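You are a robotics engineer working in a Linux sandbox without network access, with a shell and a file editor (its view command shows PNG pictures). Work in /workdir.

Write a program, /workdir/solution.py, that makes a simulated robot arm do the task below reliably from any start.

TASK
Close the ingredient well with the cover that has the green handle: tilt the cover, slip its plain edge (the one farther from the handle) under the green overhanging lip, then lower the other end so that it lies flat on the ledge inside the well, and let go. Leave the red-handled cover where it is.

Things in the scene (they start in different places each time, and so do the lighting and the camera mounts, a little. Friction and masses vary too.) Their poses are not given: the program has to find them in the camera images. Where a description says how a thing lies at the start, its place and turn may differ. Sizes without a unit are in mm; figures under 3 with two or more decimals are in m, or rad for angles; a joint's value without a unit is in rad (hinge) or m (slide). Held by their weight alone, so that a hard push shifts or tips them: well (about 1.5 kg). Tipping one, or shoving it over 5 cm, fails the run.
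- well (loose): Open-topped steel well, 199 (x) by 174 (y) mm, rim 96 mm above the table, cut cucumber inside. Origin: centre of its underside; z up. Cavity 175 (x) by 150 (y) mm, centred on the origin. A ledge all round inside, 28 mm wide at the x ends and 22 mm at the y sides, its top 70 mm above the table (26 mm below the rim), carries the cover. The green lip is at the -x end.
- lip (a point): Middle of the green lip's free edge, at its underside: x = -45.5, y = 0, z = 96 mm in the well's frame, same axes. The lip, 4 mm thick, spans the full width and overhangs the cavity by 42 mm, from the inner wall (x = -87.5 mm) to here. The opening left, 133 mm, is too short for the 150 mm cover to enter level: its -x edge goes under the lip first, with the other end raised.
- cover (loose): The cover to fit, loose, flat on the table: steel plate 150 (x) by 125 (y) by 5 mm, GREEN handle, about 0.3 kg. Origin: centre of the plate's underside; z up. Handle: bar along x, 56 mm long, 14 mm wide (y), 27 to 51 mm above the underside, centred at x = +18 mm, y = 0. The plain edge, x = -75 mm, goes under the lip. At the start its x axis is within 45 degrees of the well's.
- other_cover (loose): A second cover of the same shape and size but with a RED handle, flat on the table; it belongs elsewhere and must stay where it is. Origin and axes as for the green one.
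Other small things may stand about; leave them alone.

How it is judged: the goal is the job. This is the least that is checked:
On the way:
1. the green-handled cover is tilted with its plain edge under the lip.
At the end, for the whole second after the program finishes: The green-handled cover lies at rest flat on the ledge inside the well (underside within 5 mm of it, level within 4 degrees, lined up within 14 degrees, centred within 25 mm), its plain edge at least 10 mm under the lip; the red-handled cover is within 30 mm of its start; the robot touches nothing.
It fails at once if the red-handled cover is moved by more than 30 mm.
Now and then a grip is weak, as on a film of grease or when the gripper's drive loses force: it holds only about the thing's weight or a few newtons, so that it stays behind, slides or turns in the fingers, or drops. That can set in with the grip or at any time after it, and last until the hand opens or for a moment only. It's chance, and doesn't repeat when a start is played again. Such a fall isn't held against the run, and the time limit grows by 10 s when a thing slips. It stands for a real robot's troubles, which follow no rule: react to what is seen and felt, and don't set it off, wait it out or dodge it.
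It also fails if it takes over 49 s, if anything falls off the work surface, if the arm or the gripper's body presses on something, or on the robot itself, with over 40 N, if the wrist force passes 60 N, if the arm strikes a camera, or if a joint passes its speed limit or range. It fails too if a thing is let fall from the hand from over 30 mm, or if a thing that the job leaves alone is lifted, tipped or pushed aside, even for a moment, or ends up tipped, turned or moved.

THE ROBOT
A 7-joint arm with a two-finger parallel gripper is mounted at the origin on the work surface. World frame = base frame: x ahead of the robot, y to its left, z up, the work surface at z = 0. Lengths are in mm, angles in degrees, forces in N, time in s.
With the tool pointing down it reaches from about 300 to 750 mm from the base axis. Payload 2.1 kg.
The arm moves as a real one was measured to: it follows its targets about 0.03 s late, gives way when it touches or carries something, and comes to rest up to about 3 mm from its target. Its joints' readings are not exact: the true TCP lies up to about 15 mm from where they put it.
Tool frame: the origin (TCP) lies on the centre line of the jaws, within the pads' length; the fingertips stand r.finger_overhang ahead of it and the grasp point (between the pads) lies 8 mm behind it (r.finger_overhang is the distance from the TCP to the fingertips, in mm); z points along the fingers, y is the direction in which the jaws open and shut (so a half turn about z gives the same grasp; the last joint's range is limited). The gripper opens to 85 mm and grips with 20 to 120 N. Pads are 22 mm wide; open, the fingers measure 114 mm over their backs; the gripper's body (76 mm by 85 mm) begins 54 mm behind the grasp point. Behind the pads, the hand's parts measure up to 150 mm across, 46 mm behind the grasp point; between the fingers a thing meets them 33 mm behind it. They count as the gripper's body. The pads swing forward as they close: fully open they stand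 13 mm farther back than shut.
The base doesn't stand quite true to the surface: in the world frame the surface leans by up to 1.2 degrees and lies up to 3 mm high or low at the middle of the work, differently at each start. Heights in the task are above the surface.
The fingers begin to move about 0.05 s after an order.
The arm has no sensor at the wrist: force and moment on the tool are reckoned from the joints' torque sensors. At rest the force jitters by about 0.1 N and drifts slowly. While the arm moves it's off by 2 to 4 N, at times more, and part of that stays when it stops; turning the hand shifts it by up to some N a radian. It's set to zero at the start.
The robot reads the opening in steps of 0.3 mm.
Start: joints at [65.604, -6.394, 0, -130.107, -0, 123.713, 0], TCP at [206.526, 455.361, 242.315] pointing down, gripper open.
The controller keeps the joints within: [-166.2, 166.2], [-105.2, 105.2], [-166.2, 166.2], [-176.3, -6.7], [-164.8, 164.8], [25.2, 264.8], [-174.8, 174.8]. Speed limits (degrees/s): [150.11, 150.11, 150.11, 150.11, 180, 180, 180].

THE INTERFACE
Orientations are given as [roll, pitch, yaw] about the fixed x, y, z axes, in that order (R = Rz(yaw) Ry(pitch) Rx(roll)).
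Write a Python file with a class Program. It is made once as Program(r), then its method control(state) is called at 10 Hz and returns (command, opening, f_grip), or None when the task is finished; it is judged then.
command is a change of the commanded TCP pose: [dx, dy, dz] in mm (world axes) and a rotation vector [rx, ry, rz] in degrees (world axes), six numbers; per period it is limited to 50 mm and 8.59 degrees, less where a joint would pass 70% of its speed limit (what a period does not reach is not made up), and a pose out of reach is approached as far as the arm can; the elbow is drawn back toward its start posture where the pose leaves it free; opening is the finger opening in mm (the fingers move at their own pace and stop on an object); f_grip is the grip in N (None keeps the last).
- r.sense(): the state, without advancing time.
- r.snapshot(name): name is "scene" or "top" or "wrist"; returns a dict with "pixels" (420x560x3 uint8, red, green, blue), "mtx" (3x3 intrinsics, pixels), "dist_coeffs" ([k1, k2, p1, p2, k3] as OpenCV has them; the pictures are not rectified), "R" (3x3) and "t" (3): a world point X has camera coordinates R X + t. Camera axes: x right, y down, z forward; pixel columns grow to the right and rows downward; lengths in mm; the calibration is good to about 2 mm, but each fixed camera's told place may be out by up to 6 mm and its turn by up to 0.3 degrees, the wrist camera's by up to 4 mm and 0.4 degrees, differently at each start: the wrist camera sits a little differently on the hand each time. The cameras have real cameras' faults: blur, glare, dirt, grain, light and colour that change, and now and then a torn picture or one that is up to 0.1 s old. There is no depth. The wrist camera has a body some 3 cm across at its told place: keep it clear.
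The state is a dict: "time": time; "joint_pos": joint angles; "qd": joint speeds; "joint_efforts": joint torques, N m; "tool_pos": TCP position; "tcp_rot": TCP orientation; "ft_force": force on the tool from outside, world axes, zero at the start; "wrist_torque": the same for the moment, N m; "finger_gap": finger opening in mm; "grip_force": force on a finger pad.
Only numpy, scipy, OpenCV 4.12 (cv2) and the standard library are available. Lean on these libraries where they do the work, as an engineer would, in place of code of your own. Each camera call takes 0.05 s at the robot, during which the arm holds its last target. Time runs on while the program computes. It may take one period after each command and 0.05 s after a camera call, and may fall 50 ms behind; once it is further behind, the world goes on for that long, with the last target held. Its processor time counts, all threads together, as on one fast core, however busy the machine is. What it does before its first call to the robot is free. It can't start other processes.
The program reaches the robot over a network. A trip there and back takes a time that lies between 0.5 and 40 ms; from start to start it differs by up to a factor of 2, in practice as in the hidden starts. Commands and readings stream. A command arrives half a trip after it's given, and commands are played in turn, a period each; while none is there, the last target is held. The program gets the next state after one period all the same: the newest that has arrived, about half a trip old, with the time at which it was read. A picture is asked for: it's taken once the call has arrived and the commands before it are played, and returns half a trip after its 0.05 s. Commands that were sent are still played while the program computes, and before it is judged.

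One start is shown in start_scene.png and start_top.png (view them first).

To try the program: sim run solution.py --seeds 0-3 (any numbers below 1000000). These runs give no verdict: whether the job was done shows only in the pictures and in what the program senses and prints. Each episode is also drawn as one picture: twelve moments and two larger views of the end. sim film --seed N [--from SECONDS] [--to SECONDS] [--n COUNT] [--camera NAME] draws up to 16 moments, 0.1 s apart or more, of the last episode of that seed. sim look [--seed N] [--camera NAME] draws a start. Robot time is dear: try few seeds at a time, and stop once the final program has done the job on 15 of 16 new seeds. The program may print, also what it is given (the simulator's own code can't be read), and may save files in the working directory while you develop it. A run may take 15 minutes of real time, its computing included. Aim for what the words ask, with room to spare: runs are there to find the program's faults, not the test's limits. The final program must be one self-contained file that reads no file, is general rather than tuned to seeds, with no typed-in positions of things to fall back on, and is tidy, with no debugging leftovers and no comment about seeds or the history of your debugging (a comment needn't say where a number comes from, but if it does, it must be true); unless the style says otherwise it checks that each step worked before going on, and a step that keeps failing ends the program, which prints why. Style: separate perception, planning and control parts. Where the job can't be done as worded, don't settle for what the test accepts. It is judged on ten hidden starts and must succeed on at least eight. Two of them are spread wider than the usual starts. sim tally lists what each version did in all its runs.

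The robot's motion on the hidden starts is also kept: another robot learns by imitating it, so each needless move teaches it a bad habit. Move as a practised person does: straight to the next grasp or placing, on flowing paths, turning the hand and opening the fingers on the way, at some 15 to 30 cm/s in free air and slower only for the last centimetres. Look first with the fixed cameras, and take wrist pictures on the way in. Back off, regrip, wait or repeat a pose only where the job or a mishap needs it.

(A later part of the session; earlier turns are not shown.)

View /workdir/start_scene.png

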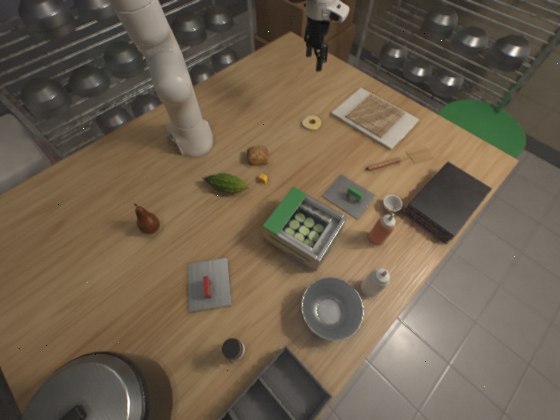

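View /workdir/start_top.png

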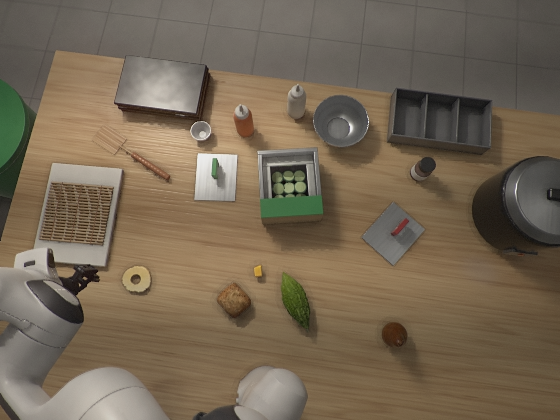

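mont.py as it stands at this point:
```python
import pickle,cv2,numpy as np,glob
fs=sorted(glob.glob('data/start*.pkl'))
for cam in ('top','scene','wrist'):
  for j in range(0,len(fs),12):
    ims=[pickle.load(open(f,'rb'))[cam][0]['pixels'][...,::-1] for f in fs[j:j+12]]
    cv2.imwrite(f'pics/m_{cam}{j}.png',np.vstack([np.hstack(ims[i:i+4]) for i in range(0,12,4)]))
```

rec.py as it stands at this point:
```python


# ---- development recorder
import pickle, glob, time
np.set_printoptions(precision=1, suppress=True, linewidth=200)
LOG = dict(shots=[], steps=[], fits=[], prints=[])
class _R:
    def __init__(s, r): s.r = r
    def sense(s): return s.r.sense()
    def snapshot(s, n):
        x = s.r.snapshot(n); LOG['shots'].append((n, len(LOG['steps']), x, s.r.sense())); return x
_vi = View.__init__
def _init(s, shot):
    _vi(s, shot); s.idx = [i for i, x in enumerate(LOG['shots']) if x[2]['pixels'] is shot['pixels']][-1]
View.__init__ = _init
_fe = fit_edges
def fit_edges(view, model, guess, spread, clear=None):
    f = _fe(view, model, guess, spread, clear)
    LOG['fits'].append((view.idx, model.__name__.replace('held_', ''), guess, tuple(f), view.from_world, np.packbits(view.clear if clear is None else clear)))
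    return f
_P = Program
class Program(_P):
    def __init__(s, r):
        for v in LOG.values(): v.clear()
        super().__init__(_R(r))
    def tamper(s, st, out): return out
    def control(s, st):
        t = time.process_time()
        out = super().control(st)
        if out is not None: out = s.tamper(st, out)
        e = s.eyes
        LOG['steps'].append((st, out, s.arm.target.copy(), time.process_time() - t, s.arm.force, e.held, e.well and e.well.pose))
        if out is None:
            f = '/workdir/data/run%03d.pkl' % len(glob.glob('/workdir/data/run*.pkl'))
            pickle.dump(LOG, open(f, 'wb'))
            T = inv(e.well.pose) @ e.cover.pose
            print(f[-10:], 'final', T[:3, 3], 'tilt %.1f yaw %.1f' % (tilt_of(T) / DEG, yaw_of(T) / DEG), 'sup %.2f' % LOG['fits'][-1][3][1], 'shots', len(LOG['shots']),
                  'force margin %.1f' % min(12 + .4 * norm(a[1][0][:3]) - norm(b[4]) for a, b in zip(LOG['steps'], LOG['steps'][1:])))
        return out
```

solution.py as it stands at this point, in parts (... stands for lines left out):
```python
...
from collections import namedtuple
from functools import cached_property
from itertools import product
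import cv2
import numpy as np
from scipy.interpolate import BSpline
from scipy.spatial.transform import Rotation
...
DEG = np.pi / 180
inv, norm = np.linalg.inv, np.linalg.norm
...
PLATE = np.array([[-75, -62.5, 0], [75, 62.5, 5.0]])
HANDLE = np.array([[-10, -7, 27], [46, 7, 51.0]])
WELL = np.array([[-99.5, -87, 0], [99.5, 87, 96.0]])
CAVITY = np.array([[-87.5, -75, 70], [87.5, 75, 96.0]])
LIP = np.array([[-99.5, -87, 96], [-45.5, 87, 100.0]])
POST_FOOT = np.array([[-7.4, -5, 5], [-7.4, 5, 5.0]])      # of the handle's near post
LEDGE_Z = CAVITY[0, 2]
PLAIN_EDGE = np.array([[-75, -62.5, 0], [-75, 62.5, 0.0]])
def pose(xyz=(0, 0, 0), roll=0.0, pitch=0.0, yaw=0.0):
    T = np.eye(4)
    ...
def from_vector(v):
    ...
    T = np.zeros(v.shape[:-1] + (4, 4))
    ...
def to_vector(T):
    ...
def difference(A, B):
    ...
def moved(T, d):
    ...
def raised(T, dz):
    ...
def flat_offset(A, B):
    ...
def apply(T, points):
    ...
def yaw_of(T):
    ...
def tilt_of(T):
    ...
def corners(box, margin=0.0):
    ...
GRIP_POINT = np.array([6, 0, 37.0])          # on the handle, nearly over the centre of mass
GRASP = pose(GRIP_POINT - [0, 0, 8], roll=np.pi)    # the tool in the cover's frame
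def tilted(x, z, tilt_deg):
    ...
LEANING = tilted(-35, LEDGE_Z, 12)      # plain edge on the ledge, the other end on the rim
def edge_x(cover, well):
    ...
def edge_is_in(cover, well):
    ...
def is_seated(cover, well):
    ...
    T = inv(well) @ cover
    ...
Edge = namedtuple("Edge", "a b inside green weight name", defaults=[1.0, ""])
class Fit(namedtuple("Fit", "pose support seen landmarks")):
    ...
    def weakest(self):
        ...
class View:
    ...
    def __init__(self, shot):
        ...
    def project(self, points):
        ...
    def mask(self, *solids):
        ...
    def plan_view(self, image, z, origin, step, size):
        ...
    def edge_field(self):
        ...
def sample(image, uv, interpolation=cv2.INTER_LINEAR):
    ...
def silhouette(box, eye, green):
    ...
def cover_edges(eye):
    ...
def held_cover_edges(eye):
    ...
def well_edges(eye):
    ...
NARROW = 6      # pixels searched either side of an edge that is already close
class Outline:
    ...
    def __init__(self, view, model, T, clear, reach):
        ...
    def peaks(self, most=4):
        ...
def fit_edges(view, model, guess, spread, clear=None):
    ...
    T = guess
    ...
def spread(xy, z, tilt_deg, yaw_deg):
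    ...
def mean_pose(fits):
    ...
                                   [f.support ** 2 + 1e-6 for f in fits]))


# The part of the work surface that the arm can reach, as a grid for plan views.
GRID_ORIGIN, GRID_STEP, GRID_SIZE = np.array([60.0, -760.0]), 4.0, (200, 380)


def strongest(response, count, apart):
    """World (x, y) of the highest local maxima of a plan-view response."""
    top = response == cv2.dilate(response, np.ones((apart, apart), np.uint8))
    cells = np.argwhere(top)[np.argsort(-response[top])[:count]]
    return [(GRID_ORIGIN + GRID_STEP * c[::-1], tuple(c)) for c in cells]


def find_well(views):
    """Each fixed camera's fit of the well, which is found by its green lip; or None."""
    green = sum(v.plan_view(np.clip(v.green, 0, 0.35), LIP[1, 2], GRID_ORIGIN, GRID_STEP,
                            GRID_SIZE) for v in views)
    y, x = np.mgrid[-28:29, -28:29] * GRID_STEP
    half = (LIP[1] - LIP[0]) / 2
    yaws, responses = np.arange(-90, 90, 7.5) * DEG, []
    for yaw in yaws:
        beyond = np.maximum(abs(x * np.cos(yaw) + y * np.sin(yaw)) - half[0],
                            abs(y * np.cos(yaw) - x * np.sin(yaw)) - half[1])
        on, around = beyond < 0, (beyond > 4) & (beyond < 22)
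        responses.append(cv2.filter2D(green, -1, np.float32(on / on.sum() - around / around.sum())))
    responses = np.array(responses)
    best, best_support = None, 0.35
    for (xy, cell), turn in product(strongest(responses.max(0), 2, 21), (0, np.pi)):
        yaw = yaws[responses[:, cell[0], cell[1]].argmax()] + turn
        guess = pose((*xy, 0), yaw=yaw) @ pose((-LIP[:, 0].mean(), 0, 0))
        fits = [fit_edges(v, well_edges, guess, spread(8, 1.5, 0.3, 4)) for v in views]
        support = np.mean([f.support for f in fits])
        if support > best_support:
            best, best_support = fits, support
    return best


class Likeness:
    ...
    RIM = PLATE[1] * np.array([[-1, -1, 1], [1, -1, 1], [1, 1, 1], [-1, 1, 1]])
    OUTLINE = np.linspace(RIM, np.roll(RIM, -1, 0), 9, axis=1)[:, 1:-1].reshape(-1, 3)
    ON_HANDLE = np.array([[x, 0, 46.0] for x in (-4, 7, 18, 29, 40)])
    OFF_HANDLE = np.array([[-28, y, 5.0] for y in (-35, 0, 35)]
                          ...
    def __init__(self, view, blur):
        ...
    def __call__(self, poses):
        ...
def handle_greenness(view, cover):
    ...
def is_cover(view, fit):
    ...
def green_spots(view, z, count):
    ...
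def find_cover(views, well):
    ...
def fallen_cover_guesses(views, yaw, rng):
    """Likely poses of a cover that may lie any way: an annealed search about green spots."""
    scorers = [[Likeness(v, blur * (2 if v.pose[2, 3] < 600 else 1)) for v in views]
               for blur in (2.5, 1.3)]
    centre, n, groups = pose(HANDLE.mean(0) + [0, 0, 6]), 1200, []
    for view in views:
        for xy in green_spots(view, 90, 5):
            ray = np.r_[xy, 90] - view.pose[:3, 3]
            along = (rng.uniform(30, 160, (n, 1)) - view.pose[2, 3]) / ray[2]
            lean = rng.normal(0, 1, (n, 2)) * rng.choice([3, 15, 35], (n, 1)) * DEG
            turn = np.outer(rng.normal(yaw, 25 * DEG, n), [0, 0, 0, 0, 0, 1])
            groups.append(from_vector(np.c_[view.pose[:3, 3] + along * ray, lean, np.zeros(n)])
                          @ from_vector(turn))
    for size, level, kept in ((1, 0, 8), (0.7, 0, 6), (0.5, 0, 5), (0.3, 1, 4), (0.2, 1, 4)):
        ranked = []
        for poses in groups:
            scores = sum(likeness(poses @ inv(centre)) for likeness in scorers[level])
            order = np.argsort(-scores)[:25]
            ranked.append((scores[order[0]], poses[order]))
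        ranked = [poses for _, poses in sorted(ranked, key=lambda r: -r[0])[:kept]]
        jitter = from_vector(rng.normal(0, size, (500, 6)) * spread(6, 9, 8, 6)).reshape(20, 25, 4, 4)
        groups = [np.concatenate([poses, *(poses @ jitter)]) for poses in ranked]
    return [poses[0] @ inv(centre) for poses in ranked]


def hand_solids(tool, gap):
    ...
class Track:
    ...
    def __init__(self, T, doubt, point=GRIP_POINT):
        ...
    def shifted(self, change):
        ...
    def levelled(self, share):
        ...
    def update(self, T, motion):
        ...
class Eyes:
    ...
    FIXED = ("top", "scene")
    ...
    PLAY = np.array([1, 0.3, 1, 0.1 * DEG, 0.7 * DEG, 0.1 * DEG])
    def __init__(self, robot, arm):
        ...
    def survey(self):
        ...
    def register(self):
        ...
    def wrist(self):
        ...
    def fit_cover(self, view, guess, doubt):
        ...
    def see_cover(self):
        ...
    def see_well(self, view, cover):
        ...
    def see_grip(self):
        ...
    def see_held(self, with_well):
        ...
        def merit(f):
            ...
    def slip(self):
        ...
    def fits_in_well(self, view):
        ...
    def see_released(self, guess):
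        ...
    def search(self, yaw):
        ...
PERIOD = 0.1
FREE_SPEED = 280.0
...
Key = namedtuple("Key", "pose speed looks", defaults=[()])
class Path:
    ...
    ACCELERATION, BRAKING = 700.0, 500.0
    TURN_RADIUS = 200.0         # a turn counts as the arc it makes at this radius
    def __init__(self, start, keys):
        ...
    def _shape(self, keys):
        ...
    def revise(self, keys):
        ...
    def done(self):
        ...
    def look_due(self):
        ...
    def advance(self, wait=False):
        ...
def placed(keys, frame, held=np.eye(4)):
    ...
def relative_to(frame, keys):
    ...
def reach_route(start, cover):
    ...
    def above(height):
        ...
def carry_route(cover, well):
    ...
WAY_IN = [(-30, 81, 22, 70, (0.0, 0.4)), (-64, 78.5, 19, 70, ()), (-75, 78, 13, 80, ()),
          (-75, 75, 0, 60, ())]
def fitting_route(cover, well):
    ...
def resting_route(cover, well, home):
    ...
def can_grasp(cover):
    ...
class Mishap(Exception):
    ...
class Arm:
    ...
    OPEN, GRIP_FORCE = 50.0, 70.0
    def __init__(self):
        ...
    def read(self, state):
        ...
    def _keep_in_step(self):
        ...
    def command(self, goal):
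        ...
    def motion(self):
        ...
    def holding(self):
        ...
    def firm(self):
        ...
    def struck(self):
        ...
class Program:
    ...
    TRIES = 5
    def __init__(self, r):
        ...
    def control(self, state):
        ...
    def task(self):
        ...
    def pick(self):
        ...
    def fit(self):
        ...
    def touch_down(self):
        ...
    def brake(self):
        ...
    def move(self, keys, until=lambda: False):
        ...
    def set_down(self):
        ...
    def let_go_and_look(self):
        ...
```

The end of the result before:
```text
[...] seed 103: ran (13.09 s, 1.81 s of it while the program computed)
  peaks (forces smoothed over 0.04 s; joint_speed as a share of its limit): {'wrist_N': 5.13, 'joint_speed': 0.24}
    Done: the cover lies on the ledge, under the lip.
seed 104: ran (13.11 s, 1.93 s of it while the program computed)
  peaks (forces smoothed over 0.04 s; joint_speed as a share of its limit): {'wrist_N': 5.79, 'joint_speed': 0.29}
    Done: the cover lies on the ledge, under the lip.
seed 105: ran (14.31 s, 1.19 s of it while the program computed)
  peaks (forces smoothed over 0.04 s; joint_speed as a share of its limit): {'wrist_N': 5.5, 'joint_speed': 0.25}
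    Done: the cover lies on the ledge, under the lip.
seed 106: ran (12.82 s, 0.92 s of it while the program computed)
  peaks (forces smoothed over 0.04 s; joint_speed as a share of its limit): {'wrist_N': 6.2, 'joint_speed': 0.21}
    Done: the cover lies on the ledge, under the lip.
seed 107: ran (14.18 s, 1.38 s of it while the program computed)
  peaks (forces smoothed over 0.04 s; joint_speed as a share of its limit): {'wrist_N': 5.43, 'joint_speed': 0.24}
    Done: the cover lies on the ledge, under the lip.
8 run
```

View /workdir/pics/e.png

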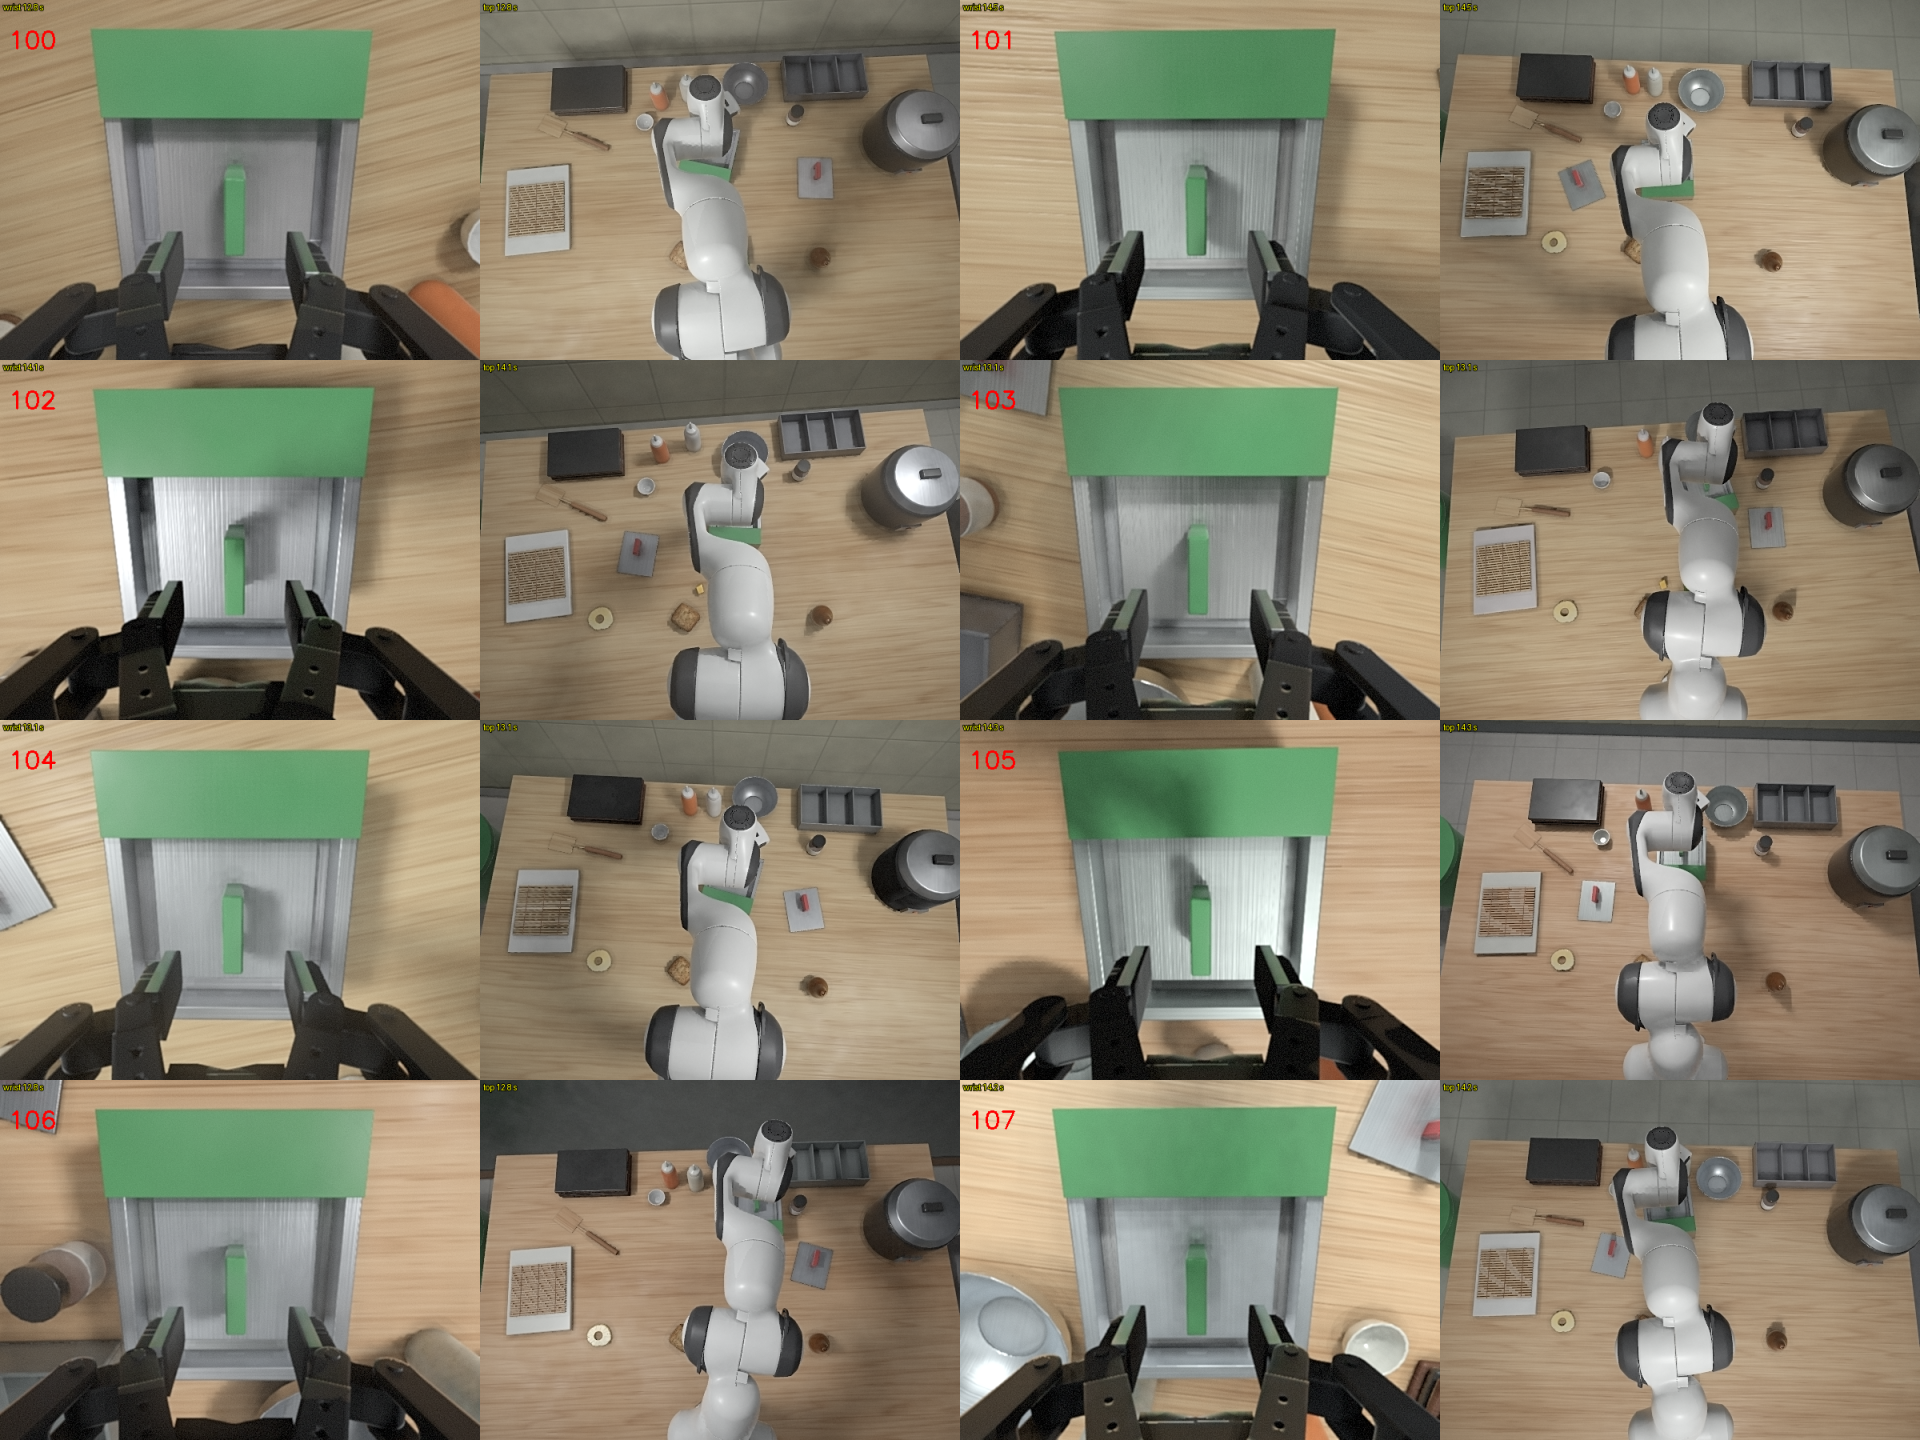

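```bash
cd /workdir; sim tally | tail -4; cat > prof.py <<'E'
import pickle,time,cProfile,pstats,sys
from solution import *
mount=pose([ -75.907,-2.525,-131.486],*np.array([-17.124,-.0137,-90.0176])*DEG)
L=pickle.load(open('data/run010.pkl','rb')); S=L['shots']
class R:
    def snapshot(s,n): return S[dict(top=0,scene=1).get(n,k)][2]
arm=Arm(); arm.read(S[2][3]); e=Eyes(R(),arm)
def T(n,f):
    t=time.process_time(); f(); print(n,'%.0f'%(1e3*(time.process_time()-t)),end=' | ')
p=cProfile.Profile()
if len(sys.argv)>1: p.enable()
k=2; T('survey',e.survey)
if len(sys.argv)>1: p.disable(); pstats.Stats(p).sort_stats('tottime').print_stats(8); p=cProfile.Profile(); p.enable()
for k in (3,4,5): arm.read(S[k][3]); T('cover',e.see_cover)
e.register(); arm.opening=0; k=6; arm.read(S[k][3]); T('grip',e.see_grip)
for k in range(7,12): T('held',lambda:e.see_held(k>7))
print()
if len(sys.argv)>1: p.disable(); pstats.Stats(p).sort_stats('tottime').print_stats(12)
E
env | grep -i threads; python3 prof.py; OPENBLAS_NUM_THREADS=1 python3 prof.py;  OPENBLAS_NUM_THREADS=1 python3 prof.py p | grep -v '^$' | cut -c1-150; uptime
```

```text
version 19, drop22.py: 1 runs, on seeds 22; peak wrist force 6 N, highest fall 33 mm, largest shift of a thing to be left alone 0 mm
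version 20, drop23.py: 1 runs, on seeds 23; peak wrist force 12 N, highest fall 12 mm, largest shift of a thing to be left alone 0 mm
version 21, drop24.py: 1 runs, on seeds 24; peak wrist force 6 N, highest fall 35 mm, largest shift of a thing to be left alone 0 mm
version 22, solution.py as it stands: 8 runs, on seeds 100-107; peak wrist force 6 N, highest fall 0 mm, largest shift of a thing to be left alone 0 mm
survey 775 | cover 25 | cover 23 | cover 24 | grip 20 | held 31 | held 46 | held 48 | held 46 | held 46 | 
survey 1099 | cover 21 | cover 19 | cover 20 | grip 16 | held 24 | held 36 | held 36 | held 38 | held 41 | 
survey 703 |          53902 function calls in 0.703 seconds
   Ordered by: internal time
   List reduced from 233 to 8 due to restriction <8>
   ncalls  tottime  percall  cumtime  percall filename:lineno(function)
       24    0.436    0.018    0.436    0.018 {filter2D}
      546    0.025    0.000    0.029    0.000 /workdir/solution.py:168(project)
       14    0.022    0.002    0.145    0.010 /workdir/solution.py:310(fit_edges)
     1552    0.020    0.000    0.020    0.000 {method 'reduce' of 'numpy.ufunc' objects}
       42    0.019    0.000    0.081    0.002 /workdir/solution.py:258(__init__)
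      477    0.014    0.000    0.014    0.000 {remap}
       11    0.013    0.001    0.013    0.001 {GaussianBlur}
      626    0.012    0.000    0.014    0.000 /workdir/solution.py:78(apply)
cover 25 | cover 24 | cover 24 | grip 19 | held 29 | held 43 | held 46 | held 53 | held 52 | 
         68243 function calls in 0.316 seconds
   Ordered by: internal time
   List reduced from 227 to 12 due to restriction <12>
   ncalls  tottime  percall  cumtime  percall filename:lineno(function)
       18    0.035    0.002    0.232    0.013 /workdir/solution.py:310(fit_edges)
     2205    0.033    0.000    0.033    0.000 {method 'reduce' of 'numpy.ufunc' objects}
      552    0.029    0.000    0.029    0.000 {remap}
       54    0.029    0.001    0.125    0.002 /workdir/solution.py:258(__init__)
        9    0.016    0.002    0.065    0.007 /workdir/solution.py:147(__init__)
      573    0.014    0.000    0.018    0.000 /workdir/solution.py:168(project)
        9    0.013    0.001    0.013    0.001 {GaussianBlur}
      669    0.009    0.000    0.011    0.000 /workdir/solution.py:78(apply)
        9    0.007    0.001    0.007    0.001 {split}
     1528    0.007    0.000    0.007    0.000 {method 'astype' of 'numpy.ndarray' objects}
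 07:20:16 up 51 min,  0 users,  load average: 3.11, 2.11, 1.34
```

```bash
cd /workdir; python3 - <<'E'
exec(open('ed.py').read())
rep('''def strongest(response, count, apart):
    """World (x, y) of the highest local maxima of a plan-view response."""''','''def strongest(response, count, apart, step=GRID_STEP):
    """World (x, y) and cell of the highest local maxima of a plan-view response."""''')
rep("GRID_ORIGIN + GRID_STEP * c[::-1]","GRID_ORIGIN + step * c[::-1]")
rep('''    y, x = np.mgrid[-28:29, -28:29] * GRID_STEP
''','''    green, step = cv2.pyrDown(green), 2 * GRID_STEP
    y, x = np.mgrid[-14:15, -14:15] * step
''')
rep("strongest(responses.max(0), 2, 21)","strongest(responses.max(0), 2, 11, step)")
rep('''        responses.append(cv2.filter2D(green, -1, np.float32(on / on.sum() - around / around.sum())))
''','''        template = on / on.sum() - around / around.sum()
        responses.append(cv2.filter2D(green, -1, template.astype(np.float32)))
''')
rep('''        jitter = from_vector(rng.normal(0, size, (500, 6)) * spread(6, 9, 8, 6)).reshape(20, 25, 4, 4)
        groups = [np.concatenate([poses, *(poses @ jitter)]) for poses in ranked]''','''        jitter = from_vector(rng.normal(0, size, (500, 6)) * spread(6, 9, 8, 6))
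        groups = [np.concatenate([poses, np.tile(poses, (20, 1, 1)) @ jitter]) for poses in ranked]''')
save()
E
OPENBLAS_NUM_THREADS=1 python3 - <<'E'
import pickle,glob,time
from solution import *
fs=[pickle.load(open(f,'rb')) for f in sorted(glob.glob('data/start*.pkl'))]
for k in (0,1):
  for i,d in enumerate(fs):
    t=time.process_time(); vs=[View(d[n][k]) for n in ('top','scene')]; w=find_well(vs); c=find_cover(vs,w[0].pose)
    print('%.2fs'%(time.process_time()-t),np.round(mean_pose(w)[:2,3]),'%.2f'%min(x.support for x in w),np.round(mean_pose(c)[:2,3]),end=' | ')
  print()
E
OMP_NUM_THREADS=1 python3 - 16 20 23 < re.py.txt | grep search
cat solution.py rec.py > dev.py; sim run dev.py --seeds 108-111 | grep -v -e printed -e drawn; python3 - <<'E'
import pickle,glob
for f in sorted(glob.glob('data/run*.pkl'))[-4:]:
    L=pickle.load(open(f,'rb')); S=L['steps']
    print([(int(a[3]*1e3),int((b[0]['time']-a[0]['time'])*1e3)) for a,b in zip(S,S[1:]) if a[3]>.01 or b[0]['time']-a[0]['time']>.12])
E
```

```text
0.47s [537.  85.] 0.59 [ 476. -186.] | 0.48s [627.  69.] 0.82 [ 472. -434.] | 0.42s [683.  94.] 0.78 [ 614. -303.] | 0.46s [560. -97.] 0.84 [ 533. -379.] | 0.40s [505.  36.] 0.84 [374. 386.] | 0.40s [521. -57.] 0.82 [354. 256.] | 0.39s [648. -47.] 0.83 [510. 345.] | 0.39s [628. -45.] 0.86 [ 434. -338.] | 0.41s [490.  79.] 0.81 [516. 324.] | 0.39s [502. -92.] 0.81 [401. 335.] | 0.41s [549.   8.] 0.77 [ 382. -361.] | 0.40s [ 467. -118.] 0.81 [414. 242.] | 0.44s [640. -77.] 0.83 [422. 270.] | 0.40s [470. 146.] 0.76 [ 414. -217.] | 0.39s [585.  -7.] 0.85 [404. 227.] | 0.38s [642.  48.] 0.84 [451. 374.] | 0.38s [616. -40.] 0.84 [ 366. -363.] | 0.40s [560.   4.] 0.81 [443. 250.] | 0.41s [508.  71.] 0.79 [489. 342.] | 0.39s [616. 131.] 0.81 [458. 367.] | 0.41s [582. -66.] 0.73 [515. 342.] | 0.45s [620.  34.] 0.75 [506. 311.] | 0.38s [539.   8.] 0.81 [448. 235.] | 0.41s [614.   1.] 0.85 [ 432. -390.] | 
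0.41s [537.  85.] 0.59 [ 476. -186.] | 0.41s [627.  69.] 0.83 [ 472. -434.] | 0.40s [683.  94.] 0.78 [ 614. -303.] | 0.47s [560. -97.] 0.84 [ 533. -379.] | 0.44s [505.  36.] 0.84 [374. 386.] | 0.45s [521. -57.] 0.82 [354. 255.] | 0.47s [648. -47.] 0.83 [510. 345.] | 0.44s [628. -45.] 0.86 [ 434. -338.] | 0.42s [490.  78.] 0.81 [516. 324.] | 0.44s [502. -92.] 0.83 [402. 335.] | 0.49s [549.   8.] 0.78 [ 381. -361.] | 0.46s [ 467. -117.] 0.81 [414. 242.] | 0.46s [640. -77.] 0.82 [422. 271.] | 0.45s [470. 146.] 0.74 [ 414. -217.] | 0.37s [585.  -7.] 0.85 [404. 227.] | 0.46s [643.  49.] 0.84 [451. 374.] | 0.53s [616. -40.] 0.84 [ 366. -363.] | 0.45s [560.   4.] 0.81 [443. 250.] | 0.46s [508.  71.] 0.80 [489. 342.] | 0.44s [616. 131.] 0.80 [458. 367.] | 0.45s [582. -66.] 0.73 [515. 342.] | 0.46s [620.  34.] 0.75 [506. 311.] | 0.45s [539.   8.] 0.81 [448. 235.] | 0.45s [614.   1.] 0.85 [ 432. -390.] | 
16   search 9.6583 True [ -6.1 -66.2  97.2   0.5   2.8   2. ] False
20   search 8.0583 True [  6.6 152.8  -6.8  -0.9  -1.    0.3] False
23   search 12.1417 True [10.9 -2.8 70.   0.   0.1 -0.7] True
23   search 15.925 True [10.  -1.2 69.8  0.1  0.1 -0.5] True
seed 108: ran (12.87 s, 0.72 s of it while the program computed)
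  peaks (forces smoothed over 0.04 s; joint_speed as a share of its limit): {'wrist_N': 5.78, 'joint_speed': 0.28}
    Done: the cover lies on the ledge, under the lip.
    run026.pkl final [ 1.5  1.3 71.2] tilt 0.6 yaw -0.2 sup 0.14 shots 13 force margin 7.9
seed 109: ran (11.7 s, 0.57 s of it while the program computed)
  peaks (forces smoothed over 0.04 s; joint_speed as a share of its limit): {'wrist_N': 6.27, 'joint_speed': 0.36}
    Done: the cover lies on the ledge, under the lip.
    run027.pkl final [ 2.   1.7 67.7] tilt 0.4 yaw -0.0 sup 0.36 shots 13 force margin 5.0
seed 110: ran (11.2 s, 0.47 s of it while the program computed)
  peaks (forces smoothed over 0.04 s; joint_speed as a share of its limit): {'wrist_N': 6.13, 'joint_speed': 0.3}
    Done: the cover lies on the ledge, under the lip.
    run025.pkl final [ 1.2  0.6 67.5] tilt 1.0 yaw 0.1 sup 0.18 shots 13 force margin 6.9
seed 111: ran (15.67 s, 0.87 s of it while the program computed)
  peaks (forces smoothed over 0.04 s; joint_speed as a share of its limit): {'wrist_N': 6.15, 'joint_speed': 0.24}
    Mishap: the cover slid 34 mm and turned 0 degrees in the fingers.
    Done: the cover lies on the ledge, under the lip.
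    run028.pkl final [ 2.5  0.2 68. ] tilt 1.3 yaw 0.1 sup 0.30 shots 20 force margin 5.6
4 run
[(7155, 758), (45, 166), (33, 158), (47, 166), (30, 166), (42, 166), (62, 158), (71, 166), (79, 166), (76, 166)]
[(7042, 866), (39, 166), (36, 166), (34, 166), (43, 166), (43, 166), (201, 241), (104, 166), (59, 166), (66, 158)]
[(5728, 808), (33, 166), (35, 158), (68, 158), (52, 166), (47, 166), (77, 166), (76, 158), (82, 166), (82, 166)]
[(4284, 983), (113, 166), (47, 166), (76, 166), (45, 166), (126, 158), (171, 233), (73, 158), (36, 166), (55, 158), (70, 166), (77, 166), (83, 166), (115, 166), (84, 166), (100, 166), (72, 166)]
```

```bash
cd /workdir; sed -n '1,/^class Track/p' solution.py; python3 -m pyflakes solution.py 2>&1 | head; grep -n -i -e seed -e debug solution.py
```

```text
"""Fit the green-handled cover into the ingredient well, under its overhanging lip.

Three parts: perception (box models fitted to colour edges), planning (key poses and
smooth paths through them) and control (the arm's servo and the task's steps).
Lengths are in mm, angles in radians unless named otherwise, poses are 4x4 matrices.
"""
from collections import namedtuple
from functools import cached_property
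from itertools import product

import cv2
import numpy as np
from scipy.interpolate import BSpline
from scipy.spatial.transform import Rotation

cv2.setNumThreads(1)
DEG = np.pi / 180
inv, norm = np.linalg.inv, np.linalg.norm

# ======================================================================================
# Geometry
# ======================================================================================

# Boxes as (lower corner, upper corner), each in the frame of the thing it belongs to.
PLATE = np.array([[-75, -62.5, 0], [75, 62.5, 5.0]])
HANDLE = np.array([[-10, -7, 27], [46, 7, 51.0]])
WELL = np.array([[-99.5, -87, 0], [99.5, 87, 96.0]])
CAVITY = np.array([[-87.5, -75, 70], [87.5, 75, 96.0]])
LIP = np.array([[-99.5, -87, 96], [-45.5, 87, 100.0]])
POST_FOOT = np.array([[-7.4, -5, 5], [-7.4, 5, 5.0]])      # of the handle's near post
LEDGE_Z = CAVITY[0, 2]
PLAIN_EDGE = np.array([[-75, -62.5, 0], [-75, 62.5, 0.0]])


def pose(xyz=(0, 0, 0), roll=0.0, pitch=0.0, yaw=0.0):
    T = np.eye(4)
    T[:3, :3] = Rotation.from_euler("xyz", [roll, pitch, yaw]).as_matrix()
    T[:3, 3] = xyz
    return T


def from_vector(v):
    """Pose(s) from [x, y, z, rotation vector]."""
    v = np.asarray(v, float)
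    T = np.zeros(v.shape[:-1] + (4, 4))
    T[..., :3, :3] = Rotation.from_rotvec(v[..., 3:]).as_matrix()
    T[..., :3, 3] = v[..., :3]
    T[..., 3, 3] = 1
    return T


def to_vector(T):
    return np.concatenate([T[..., :3, 3], Rotation.from_matrix(T[..., :3, :3]).as_rotvec()], -1)


def difference(A, B):
    """The shift and the turn, in world axes, that take pose B to pose A."""
    return np.r_[A[:3, 3] - B[:3, 3], Rotation.from_matrix(A[:3, :3] @ B[:3, :3].T).as_rotvec()]


def moved(T, d):
    """Pose T after the shift and turn d, in world axes."""
    out = from_vector(d)
    out[:3, :3] = out[:3, :3] @ T[:3, :3]
    out[:3, 3] += T[:3, 3]
    return out


def raised(T, dz):
    return pose((0, 0, dz)) @ T


def flat_offset(A, B):
    """The horizontal vector from B to A."""
    return (A[:3, 3] - B[:3, 3]) * [1, 1, 0]


def apply(T, points):
    return points @ np.swapaxes(T[..., :3, :3], -1, -2) + T[..., None, :3, 3]


def yaw_of(T):
    return np.arctan2(T[1, 0], T[0, 0])


def tilt_of(T):
    return np.arccos(np.clip(T[2, 2], -1, 1))


def corners(box, margin=0.0):
    return np.array(list(product(*zip(box[0] - margin, box[1] + margin))))


GRIP_POINT = np.array([6, 0, 37.0])          # on the handle, nearly over the centre of mass
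GRASP = pose(GRIP_POINT - [0, 0, 8], roll=np.pi)    # the tool in the cover's frame


def tilted(x, z, tilt_deg):
    """The cover in the well's frame: plain edge at (x, z), the other end raised."""
    return pose((x, 0, z), pitch=-tilt_deg * DEG) @ pose((-PLATE[0, 0], 0, 0))


LEANING = tilted(-35, LEDGE_Z, 12)      # plain edge on the ledge, the other end on the rim


def edge_x(cover, well):
    """Where the middle of the cover's plain edge is along the well's x axis."""
    return apply(inv(well) @ cover, PLAIN_EDGE)[:, 0].mean()


def edge_is_in(cover, well):
    """Whether the cover's plain edge is down inside the well."""
    edge = apply(inv(well) @ cover, PLAIN_EDGE)
    return (abs(edge[:, :2].mean(0)) < CAVITY[1, :2]).all() and edge[:, 2].min() < WELL[1, 2] - 4


def is_seated(cover, well):
    """Whether the cover lies on the ledge, and not propped on the rim or the lip."""
    T = inv(well) @ cover
    return ((abs(T[:3, 3] - [0, 0, LEDGE_Z]) < [16, 16, 7]).all()
            and tilt_of(T) < 7 * DEG and abs(yaw_of(T)) < 13 * DEG)


# ======================================================================================
# Perception
# ======================================================================================

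# A model edge: its ends, a point on its inner side, whether that side is green, its weight,
# and a name if it is a landmark.
Edge = namedtuple("Edge", "a b inside green weight name", defaults=[1.0, ""])


class Fit(namedtuple("Fit", "pose support seen landmarks")):
    """A fitted pose, the share of the outline that was found, the number of its pieces in
    view, and the share found of each landmark in view."""

    @property
    def weakest(self):
        return min(self.landmarks.values(), default=0.0)


class View:
    """A rectified picture with its camera and the colour features that are searched."""

    _maps = {}

    def __init__(self, shot):
        self.K = np.asarray(shot["mtx"], float)
        self.from_world = np.eye(4)
        self.from_world[:3, :3], self.from_world[:3, 3] = shot["R"], shot["t"]
        self.pose = inv(self.from_world)
        self.height, self.width = shot["pixels"].shape[:2]
        key = self.K.tobytes()
        if key not in self._maps:
            self._maps[key] = cv2.initUndistortRectifyMap(
                self.K, np.asarray(shot["dist_coeffs"], float), None, self.K,
                (self.width, self.height), cv2.CV_16SC2)
        image = cv2.remap(cv2.medianBlur(shot["pixels"], 3), *self._maps[key], cv2.INTER_LINEAR,
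                          borderMode=cv2.BORDER_REPLICATE)
        log = cv2.log(cv2.GaussianBlur(image.astype(np.float32), (0, 0), 0.8) + 12)
        r, g, b = cv2.split(log)
        self.green = g - np.maximum(r, b)
        # Brightness counts for less than hue, so that shadows make weak edges.
        self.colour = cv2.merge([0.12 * (r + g + b), r - b, g - 0.5 * (r + b)])
        self.clear = np.zeros((self.height, self.width), np.uint8)
        self.clear[3:-3, 3:-3] = 1

    def project(self, points):
        c = points @ self.from_world[:3, :3].T + self.from_world[:3, 3]
        return c[..., :2] / np.maximum(c[..., 2:], 5) * np.diag(self.K)[:2] + self.K[:2, 2]

    def mask(self, *solids):
        """Where the picture is not hidden by the given convex solids (world points)."""
        clear = self.clear.copy()
        for solid in solids:
            cv2.fillConvexPoly(clear, cv2.convexHull(self.project(solid).astype(np.int32)), 0)
        return clear

    def plan_view(self, image, z, origin, step, size):
        """The image as it would be seen from straight above, for things at height z."""
        plane = np.array([[step, 0, origin[0]], [0, step, origin[1]], [0, 0, z], [0, 0, 1]])
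        return cv2.warpPerspective(image, self.K @ self.from_world[:3] @ plane, size,
                                   flags=cv2.INTER_LINEAR | cv2.WARP_INVERSE_MAP)

    @cached_property
    def edge_field(self):
        """Edge strength (saturating at 1) times the cosine and sine of twice its direction."""
        gx = cv2.Sobel(self.colour, -1, 1, 0, scale=1 / 8)
        gy = cv2.Sobel(self.colour, -1, 0, 1, scale=1 / 8)
        xx, yy, xy = (cv2.transform(p, np.ones((1, 3))) for p in (gx * gx, gy * gy, gx * gy))
        total = xx + yy + 0.035 ** 2
        return cv2.merge([(xx - yy) / total, 2 * xy / total])


def sample(image, uv, interpolation=cv2.INTER_LINEAR):
    """Values at the pixel positions uv (rows x columns x 2); zero outside the image."""
    return cv2.remap(image, uv.astype(np.float32), None, interpolation)


def silhouette(box, eye, green):
    """The edges of a box that bound it as seen from `eye`, given in the box's frame."""
    facing = np.array([eye < box[0], eye > box[1]])
    edges = []
    for along, i, j in product(range(3), (0, 1), (0, 1)):
        p, q = (along + 1) % 3, (along + 2) % 3
        if facing[i, p] != facing[j, q] and box[1, along] - box[0, along] > 10:
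            ends = box.copy()
            ends[:, p], ends[:, q] = box[i, p], box[j, q]
            edges.append(Edge(ends[0], ends[1], box.mean(0), green))
    return edges


def cover_edges(eye):
    """The outlines of the plate and the handle, which counts more: the well is steel too."""
    bar = HANDLE + [[1, 0, 1], [-1, 0, -2]]         # its corners are rounded
    edges = [e._replace(name="plain edge") if e.b[0] < 0 else e
             for e in silhouette(PLATE, eye, False)]
    for e in silhouette(bar, eye, True):
        if e.a[0] != e.b[0]:
            edges.append(e._replace(weight=1.5, name="handle"))
        elif e.a[2] == e.b[2] == bar[1, 2]:
            edges.append(e._replace(weight=2.5))
    if eye[0] < -0.15 * eye[2] and abs(eye[1]) < 0.2 * eye[2]:
        # Not sought by its green, which the plate may mirror.
        edges.append(Edge(*POST_FOOT, bar.mean(0), False, 2.5, "post"))
    return edges


def held_cover_edges(eye):
    """The cover's edges but for the handle's bar, which is in the dark between the pads."""
    return [e for e in cover_edges(eye) if not e.green]


def well_edges(eye):
    """The outlines of the lip and the rim.

    Steel on steel is easily mistaken, so the lip's green ends count most and the rim's
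    inner edge least.
    """
    edges = []
    for e in silhouette(LIP, eye, True):
        if e.a[0] != e.b[0]:
            edges.append(e._replace(weight=2, name="left end" if e.a[1] > 0 else "right end"))
        else:
            edges.append(e._replace(name="free edge" if e.a[0] == LIP[1, 0] else ""))
    for (x, y, z), weight in ((WELL[1], 1), (CAVITY[1], 0.3)):
        rim = np.array([[LIP[1, 0], -y, z], [x, -y, z], [x, y, z], [LIP[1, 0], y, z]])
        edges += [Edge(a, b, np.array([0, 0, z]), False, weight) for a, b in zip(rim, rim[1:])]
    return edges


NARROW = 6      # pixels searched either side of an edge that is already close


class Outline:
    """A model's edges, cut into short pieces, and the edge strength across each of them."""

    def __init__(self, view, model, T, clear, reach):
        edges = model(apply(inv(T), view.pose[None, :3, 3])[0])
        points, owner = [], []
        for i, e in enumerate(edges):
            length = norm(np.subtract(*view.project(apply(T, np.array([e.a, e.b])))))
            n = max(int(min(length / 9, norm(e.b - e.a) / (5 if e.weight > 1 else 11))), 1)
            share = 0.04 + 0.92 * (np.arange(n)[:, None] + np.linspace(0.1, 0.9, 5)) / n
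            points.append(e.a + share[..., None] * (e.b - e.a))
            owner += [i] * n
        points = np.concatenate(points)
        uv = view.project(apply(T, points))
        normal = (uv[:, -1] - uv[:, 0]) @ np.array([[0, 1], [-1, 0]])
        normal /= norm(normal, axis=1, keepdims=True) + 1e-9
        # A piece counts if it is in view, or would be within the reach of a wide search.
        shifts = np.linspace(-1, 1, 7) * (reach - NARROW)
        keep = np.any([sample(clear, uv + s * normal[:, None], cv2.INTER_NEAREST).all(1)
                       for s in shifts], axis=0)
        self.count = int(keep.sum())
        if not self.count:
            return
        points, uv, normal, owner = (x[keep] for x in (points, uv, normal, np.array(owner)))
        *_, inside, green, self.weight, self.name = (np.array(x)[owner] for x in zip(*edges))
        outward = uv[:, 2] - view.project(apply(T, inside))
        normal *= np.sign((normal * outward).sum(1, keepdims=True))

        # How far each piece moves along its normal, in pixels, as the pose changes.
        h = np.array([0.1] * 3 + [0.001] * 3)
        nudged = view.project(apply(T @ from_vector(np.diag(h)), points[:, 2]))
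        self.jacobian = ((nudged - uv[:, 2]) * normal).sum(2).T / h

        self.reach = reach
        across = np.arange(-reach - 1, reach + 2)
        grid = uv[:, :, None] + across[:, None] * normal[:, None, None]
        grid, shape = grid.reshape(self.count, -1, 2), (self.count, 5, len(across))
        colour = sample(view.colour, grid).reshape(shape + (3,)).mean(1)
        greens = sample(view.green, grid).reshape(shape).mean(1)
        free = sample(clear, grid, cv2.INTER_NEAREST).reshape(shape).all(1)
        step = np.where(green[:, None], np.maximum(greens[:, :-2] - greens[:, 2:], 0),
                        norm(colour[:, 2:] - colour[:, :-2], axis=2))
        self.step = step * (free[:, 2:] & free[:, :-2])

    def peaks(self, most=4):
        """Offsets of the strongest edges across each piece, and their weights (0 to 1)."""
        left, mid, right = self.step[:, :-2], self.step[:, 1:-1], self.step[:, 2:]
        height = np.where((mid > left) & (mid >= right), mid, 0)
        best = np.argsort(-height, axis=1)[:, :most]
        left, height, right = (np.take_along_axis(a, best, 1) for a in (left, height, right))
        fraction = 0.5 * (right - left) / np.maximum(2 * height - left - right, 1e-6)
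        weight = height ** 2 / (height ** 2 + 0.04 ** 2) * np.sqrt(height / (height[:, :1] + 1e-6))
        return best + 1 - self.reach + np.clip(fraction, -0.5, 0.5), weight


def fit_edges(view, model, guess, spread, clear=None):
    """Fit a model's pose to one picture, by RANSAC and then reweighted least squares.

    `spread` holds the standard deviations of the guess, in the model's own axes.
    """
    clear = view.clear if clear is None else clear
    rng = np.random.default_rng(0)
    stiffness = np.diag(1 / np.asarray(spread, float) ** 2)
    distance = norm(view.pose[:3, 3] - apply(guess, np.array([[0, 0, 50.0]]))[0])
    reach = int(np.clip(2.5 * max(spread[:3]) * view.K[0, 0] / distance, NARROW, 60))
    T = guess
    for stage in range(3):
        outline = Outline(view, model, T, clear, reach if stage == 0 else NARROW)
        if outline.count < 8:
            return Fit(guess, 0.0, outline.count, {})
        J, (offset, weight) = outline.jacobian, outline.peaks()
        weight = weight * outline.weight[:, None]
        rows, change = np.arange(outline.count), np.zeros(6)
        if stage == 0:
            odds = (weight ** 2 / outline.weight[:, None]).ravel() + 1e-9
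            picks = rng.choice(odds.size, (500, 6), p=odds / odds.sum())
            A, b = J[picks // weight.shape[1]], offset.ravel()[picks]
            At = np.swapaxes(A, 1, 2)
            tries = np.linalg.solve(At @ A + 2 * stiffness, At @ b[..., None])[..., 0]
            miss = (tries @ J.T)[..., None] - offset
            score = (weight / (1 + (miss / 2.5) ** 2)).max(2).sum(1)
            change = tries[np.argmax(score - 0.3 * (tries @ stiffness * tries).sum(1))]
        so_far = to_vector(inv(guess) @ T)
        for width in (3.0, 2.0, 1.5, 1.5):
            vote = weight / (1 + ((offset - (J @ change)[:, None]) / width) ** 2) ** 2
            match = vote.argmax(1)
            JtW = J.T * vote[rows, match]
            change = np.linalg.solve(JtW @ J + stiffness,
                                     JtW @ offset[rows, match] - stiffness @ so_far)
        T = T @ from_vector(change)
    found = vote[rows, match] / outline.weight
    landmarks = {name: found[outline.name == name].mean() for name in outline.name if name}
    return Fit(T, np.average(found, weights=outline.weight), outline.count, landmarks)


def spread(xy, z, tilt_deg, yaw_deg):
    return np.array([xy, xy, z, tilt_deg * DEG, tilt_deg * DEG, yaw_deg * DEG])


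def mean_pose(fits):
    first = fits[0].pose
    return moved(first, np.average([difference(f.pose, first) for f in fits], 0,
                                   [f.support ** 2 + 1e-6 for f in fits]))


# The part of the work surface that the arm can reach, as a grid for plan views.
GRID_ORIGIN, GRID_STEP, GRID_SIZE = np.array([60.0, -760.0]), 4.0, (200, 380)


def strongest(response, count, apart, step=GRID_STEP):
    """World (x, y) and cell of the highest local maxima of a plan-view response."""
    top = response == cv2.dilate(response, np.ones((apart, apart), np.uint8))
    cells = np.argwhere(top)[np.argsort(-response[top])[:count]]
    return [(GRID_ORIGIN + step * c[::-1], tuple(c)) for c in cells]


def find_well(views):
    """Each fixed camera's fit of the well, which is found by its green lip; or None."""
    green = sum(v.plan_view(np.clip(v.green, 0, 0.35), LIP[1, 2], GRID_ORIGIN, GRID_STEP,
                            GRID_SIZE) for v in views)
    green, step = cv2.pyrDown(green), 2 * GRID_STEP
    y, x = np.mgrid[-14:15, -14:15] * step
    half = (LIP[1] - LIP[0]) / 2
    yaws, responses = np.arange(-90, 90, 7.5) * DEG, []
    for yaw in yaws:
        beyond = np.maximum(abs(x * np.cos(yaw) + y * np.sin(yaw)) - half[0],
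                            abs(y * np.cos(yaw) - x * np.sin(yaw)) - half[1])
        on, around = beyond < 0, (beyond > 4) & (beyond < 22)
        template = on / on.sum() - around / around.sum()
        responses.append(cv2.filter2D(green, -1, template.astype(np.float32)))
    responses = np.array(responses)
    best, best_support = None, 0.35
    for (xy, cell), turn in product(strongest(responses.max(0), 2, 11, step), (0, np.pi)):
        yaw = yaws[responses[:, cell[0], cell[1]].argmax()] + turn
        guess = pose((*xy, 0), yaw=yaw) @ pose((-LIP[:, 0].mean(), 0, 0))
        fits = [fit_edges(v, well_edges, guess, spread(8, 1.5, 0.3, 4)) for v in views]
        support = np.mean([f.support for f in fits])
        if support > best_support:
            best, best_support = fits, support
    return best


class Likeness:
    """Scores many cover poses at once, by the plate's outline and the handle's colour."""

    RIM = PLATE[1] * np.array([[-1, -1, 1], [1, -1, 1], [1, 1, 1], [-1, 1, 1]])
    OUTLINE = np.linspace(RIM, np.roll(RIM, -1, 0), 9, axis=1)[:, 1:-1].reshape(-1, 3)
    ON_HANDLE = np.array([[x, 0, 46.0] for x in (-4, 7, 18, 29, 40)])
    OFF_HANDLE = np.array([[-28, y, 5.0] for y in (-35, 0, 35)]
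                          + [[x, y, 40] for x in (0, 36) for y in (-30, 30)])

    def __init__(self, view, blur):
        self.view = view
        self.field = cv2.GaussianBlur(view.edge_field * view.clear[..., None], (0, 0), blur)
        self.field *= max(1, 0.7 * blur)
        self.green = cv2.GaussianBlur(np.clip(view.green, 0, 0.3) / 0.3, (0, 0), blur / 2)

    def __call__(self, poses):
        uv, on, off = (self.view.project(apply(poses, points))
                       for points in (self.OUTLINE, self.ON_HANDLE, self.OFF_HANDLE))
        side = np.repeat((uv[:, 6::7] - uv[:, ::7]) @ np.array([1, 1j]), 7, axis=1) ** 2
        side /= abs(side) + 1e-9
        field = sample(self.field, uv)
        edges = -(field[..., 0] * side.real + field[..., 1] * side.imag).mean(1)
        return edges + 0.6 * (sample(self.green, on).mean(1) - sample(self.green, off).mean(1))


def handle_greenness(view, cover):
    """How much greener the handle is than the plate.

    It is below zero for the red handle, and about zero for the cucumber in the open well.
    """
    handle = [[x, 0, 46] for x in (0, 9, 18, 27, 36)]
    plate = list(product((-24, 0, 24, 48), (-46, -26, 26, 46), [5]))
    green = sample(view.green, view.project(apply(cover, np.array([handle + plate], float))))[0]
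    return np.median(green[:len(handle)]) - np.percentile(green[len(handle):], 70)


def is_cover(view, fit):
    """Whether a fit is to be believed. A clear outline makes up for a smeared handle."""
    greenness = handle_greenness(view, fit.pose)
    handle_found = greenness > 0.1 and fit.landmarks.get("handle", 0) > 0.25
    return fit.seen >= 14 and ((fit.support > 0.42 and handle_found)
                               or (fit.support > 0.65 and greenness > -0.1))


def green_spots(view, z, count):
    """World (x, y) of the handle-sized green spots in a view, taken to be at height z."""
    green = view.plan_view(np.clip(view.green, -0.05, 0.35) * view.clear, z, GRID_ORIGIN,
                           GRID_STEP, GRID_SIZE)
    spots = cv2.GaussianBlur(green, (0, 0), 2) - 1.5 * cv2.GaussianBlur(green, (0, 0), 6)
    return [xy for xy, _ in strongest(spots, count, 11)]


def find_cover(views, well):
    """Each fixed camera's fit of the green-handled cover, flat on the table; or None."""
    yaws, shifts = yaw_of(well) + np.arange(-60, 61, 6) * DEG, range(-12, 13, 6)
    around = from_vector([[dx, dy, 0, 0, 0, yaw] for dx, dy, yaw in product(shifts, shifts, yaws)])
    around = around @ pose((-HANDLE[:, 0].mean(), 0, 0))
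    tries = []
    for view in views:
        likeness = Likeness(view, 1.5)
        for xy in green_spots(view, HANDLE[1, 2] - 6, 12):
            if (abs(apply(inv(well), np.array([[*xy, 0]]))[0, :2]) > WELL[1, :2] + 30).any():
                poses = pose((*xy, 0)) @ around
                scores = likeness(poses)
                tries.append((scores.max(), poses[scores.argmax()]))
    best, best_score = None, 0.65
    for _, guess in sorted(tries, key=lambda t: -t[0])[:3]:
        fits = [fit_edges(v, cover_edges, guess, spread(9, 1.5, 0.3, 4)) for v in views]
        greenness = np.mean([handle_greenness(v, f.pose) for v, f in zip(views, fits)])
        score = np.mean([f.support for f in fits]) + min(greenness, 0.3)
        if greenness > 0.05 and score > best_score:
            best, best_score = fits, score
    return best


def fallen_cover_guesses(views, yaw, rng):
    """Likely poses of a cover that may lie any way: an annealed search about green spots."""
    scorers = [[Likeness(v, blur * (2 if v.pose[2, 3] < 600 else 1)) for v in views]
               for blur in (2.5, 1.3)]
    centre, n, groups = pose(HANDLE.mean(0) + [0, 0, 6]), 1200, []
    for view in views:
        for xy in green_spots(view, 90, 5):
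            ray = np.r_[xy, 90] - view.pose[:3, 3]
            along = (rng.uniform(30, 160, (n, 1)) - view.pose[2, 3]) / ray[2]
            lean = rng.normal(0, 1, (n, 2)) * rng.choice([3, 15, 35], (n, 1)) * DEG
            turn = np.outer(rng.normal(yaw, 25 * DEG, n), [0, 0, 0, 0, 0, 1])
            groups.append(from_vector(np.c_[view.pose[:3, 3] + along * ray, lean, np.zeros(n)])
                          @ from_vector(turn))
    for size, level, kept in ((1, 0, 8), (0.7, 0, 6), (0.5, 0, 5), (0.3, 1, 4), (0.2, 1, 4)):
        ranked = []
        for poses in groups:
            scores = sum(likeness(poses @ inv(centre)) for likeness in scorers[level])
            order = np.argsort(-scores)[:25]
            ranked.append((scores[order[0]], poses[order]))
        ranked = [poses for _, poses in sorted(ranked, key=lambda r: -r[0])[:kept]]
        jitter = from_vector(rng.normal(0, size, (500, 6)) * spread(6, 9, 8, 6))
        groups = [np.concatenate([poses, np.tile(poses, (20, 1, 1)) @ jitter]) for poses in ranked]
    return [poses[0] @ inv(centre) for poses in ranked]


def hand_solids(tool, gap):
    """Convex solids, as world points, that hold the fingers and the gripper's body."""
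    finger = corners(np.array([[-13, gap / 2 - 1, -35], [13, gap / 2 + 14, 12.0]]))
    links = corners(np.array([[-18, gap / 2 + 2, -60], [18, gap / 2 + 30, -27.0]]))
    body = corners(np.array([[-22, -75, -70], [22, 75, -56.0]]))
    return [apply(tool, s) for s in (body, finger, links, finger * [1, -1, 1], links * [1, -1, 1])]


class Track:
```

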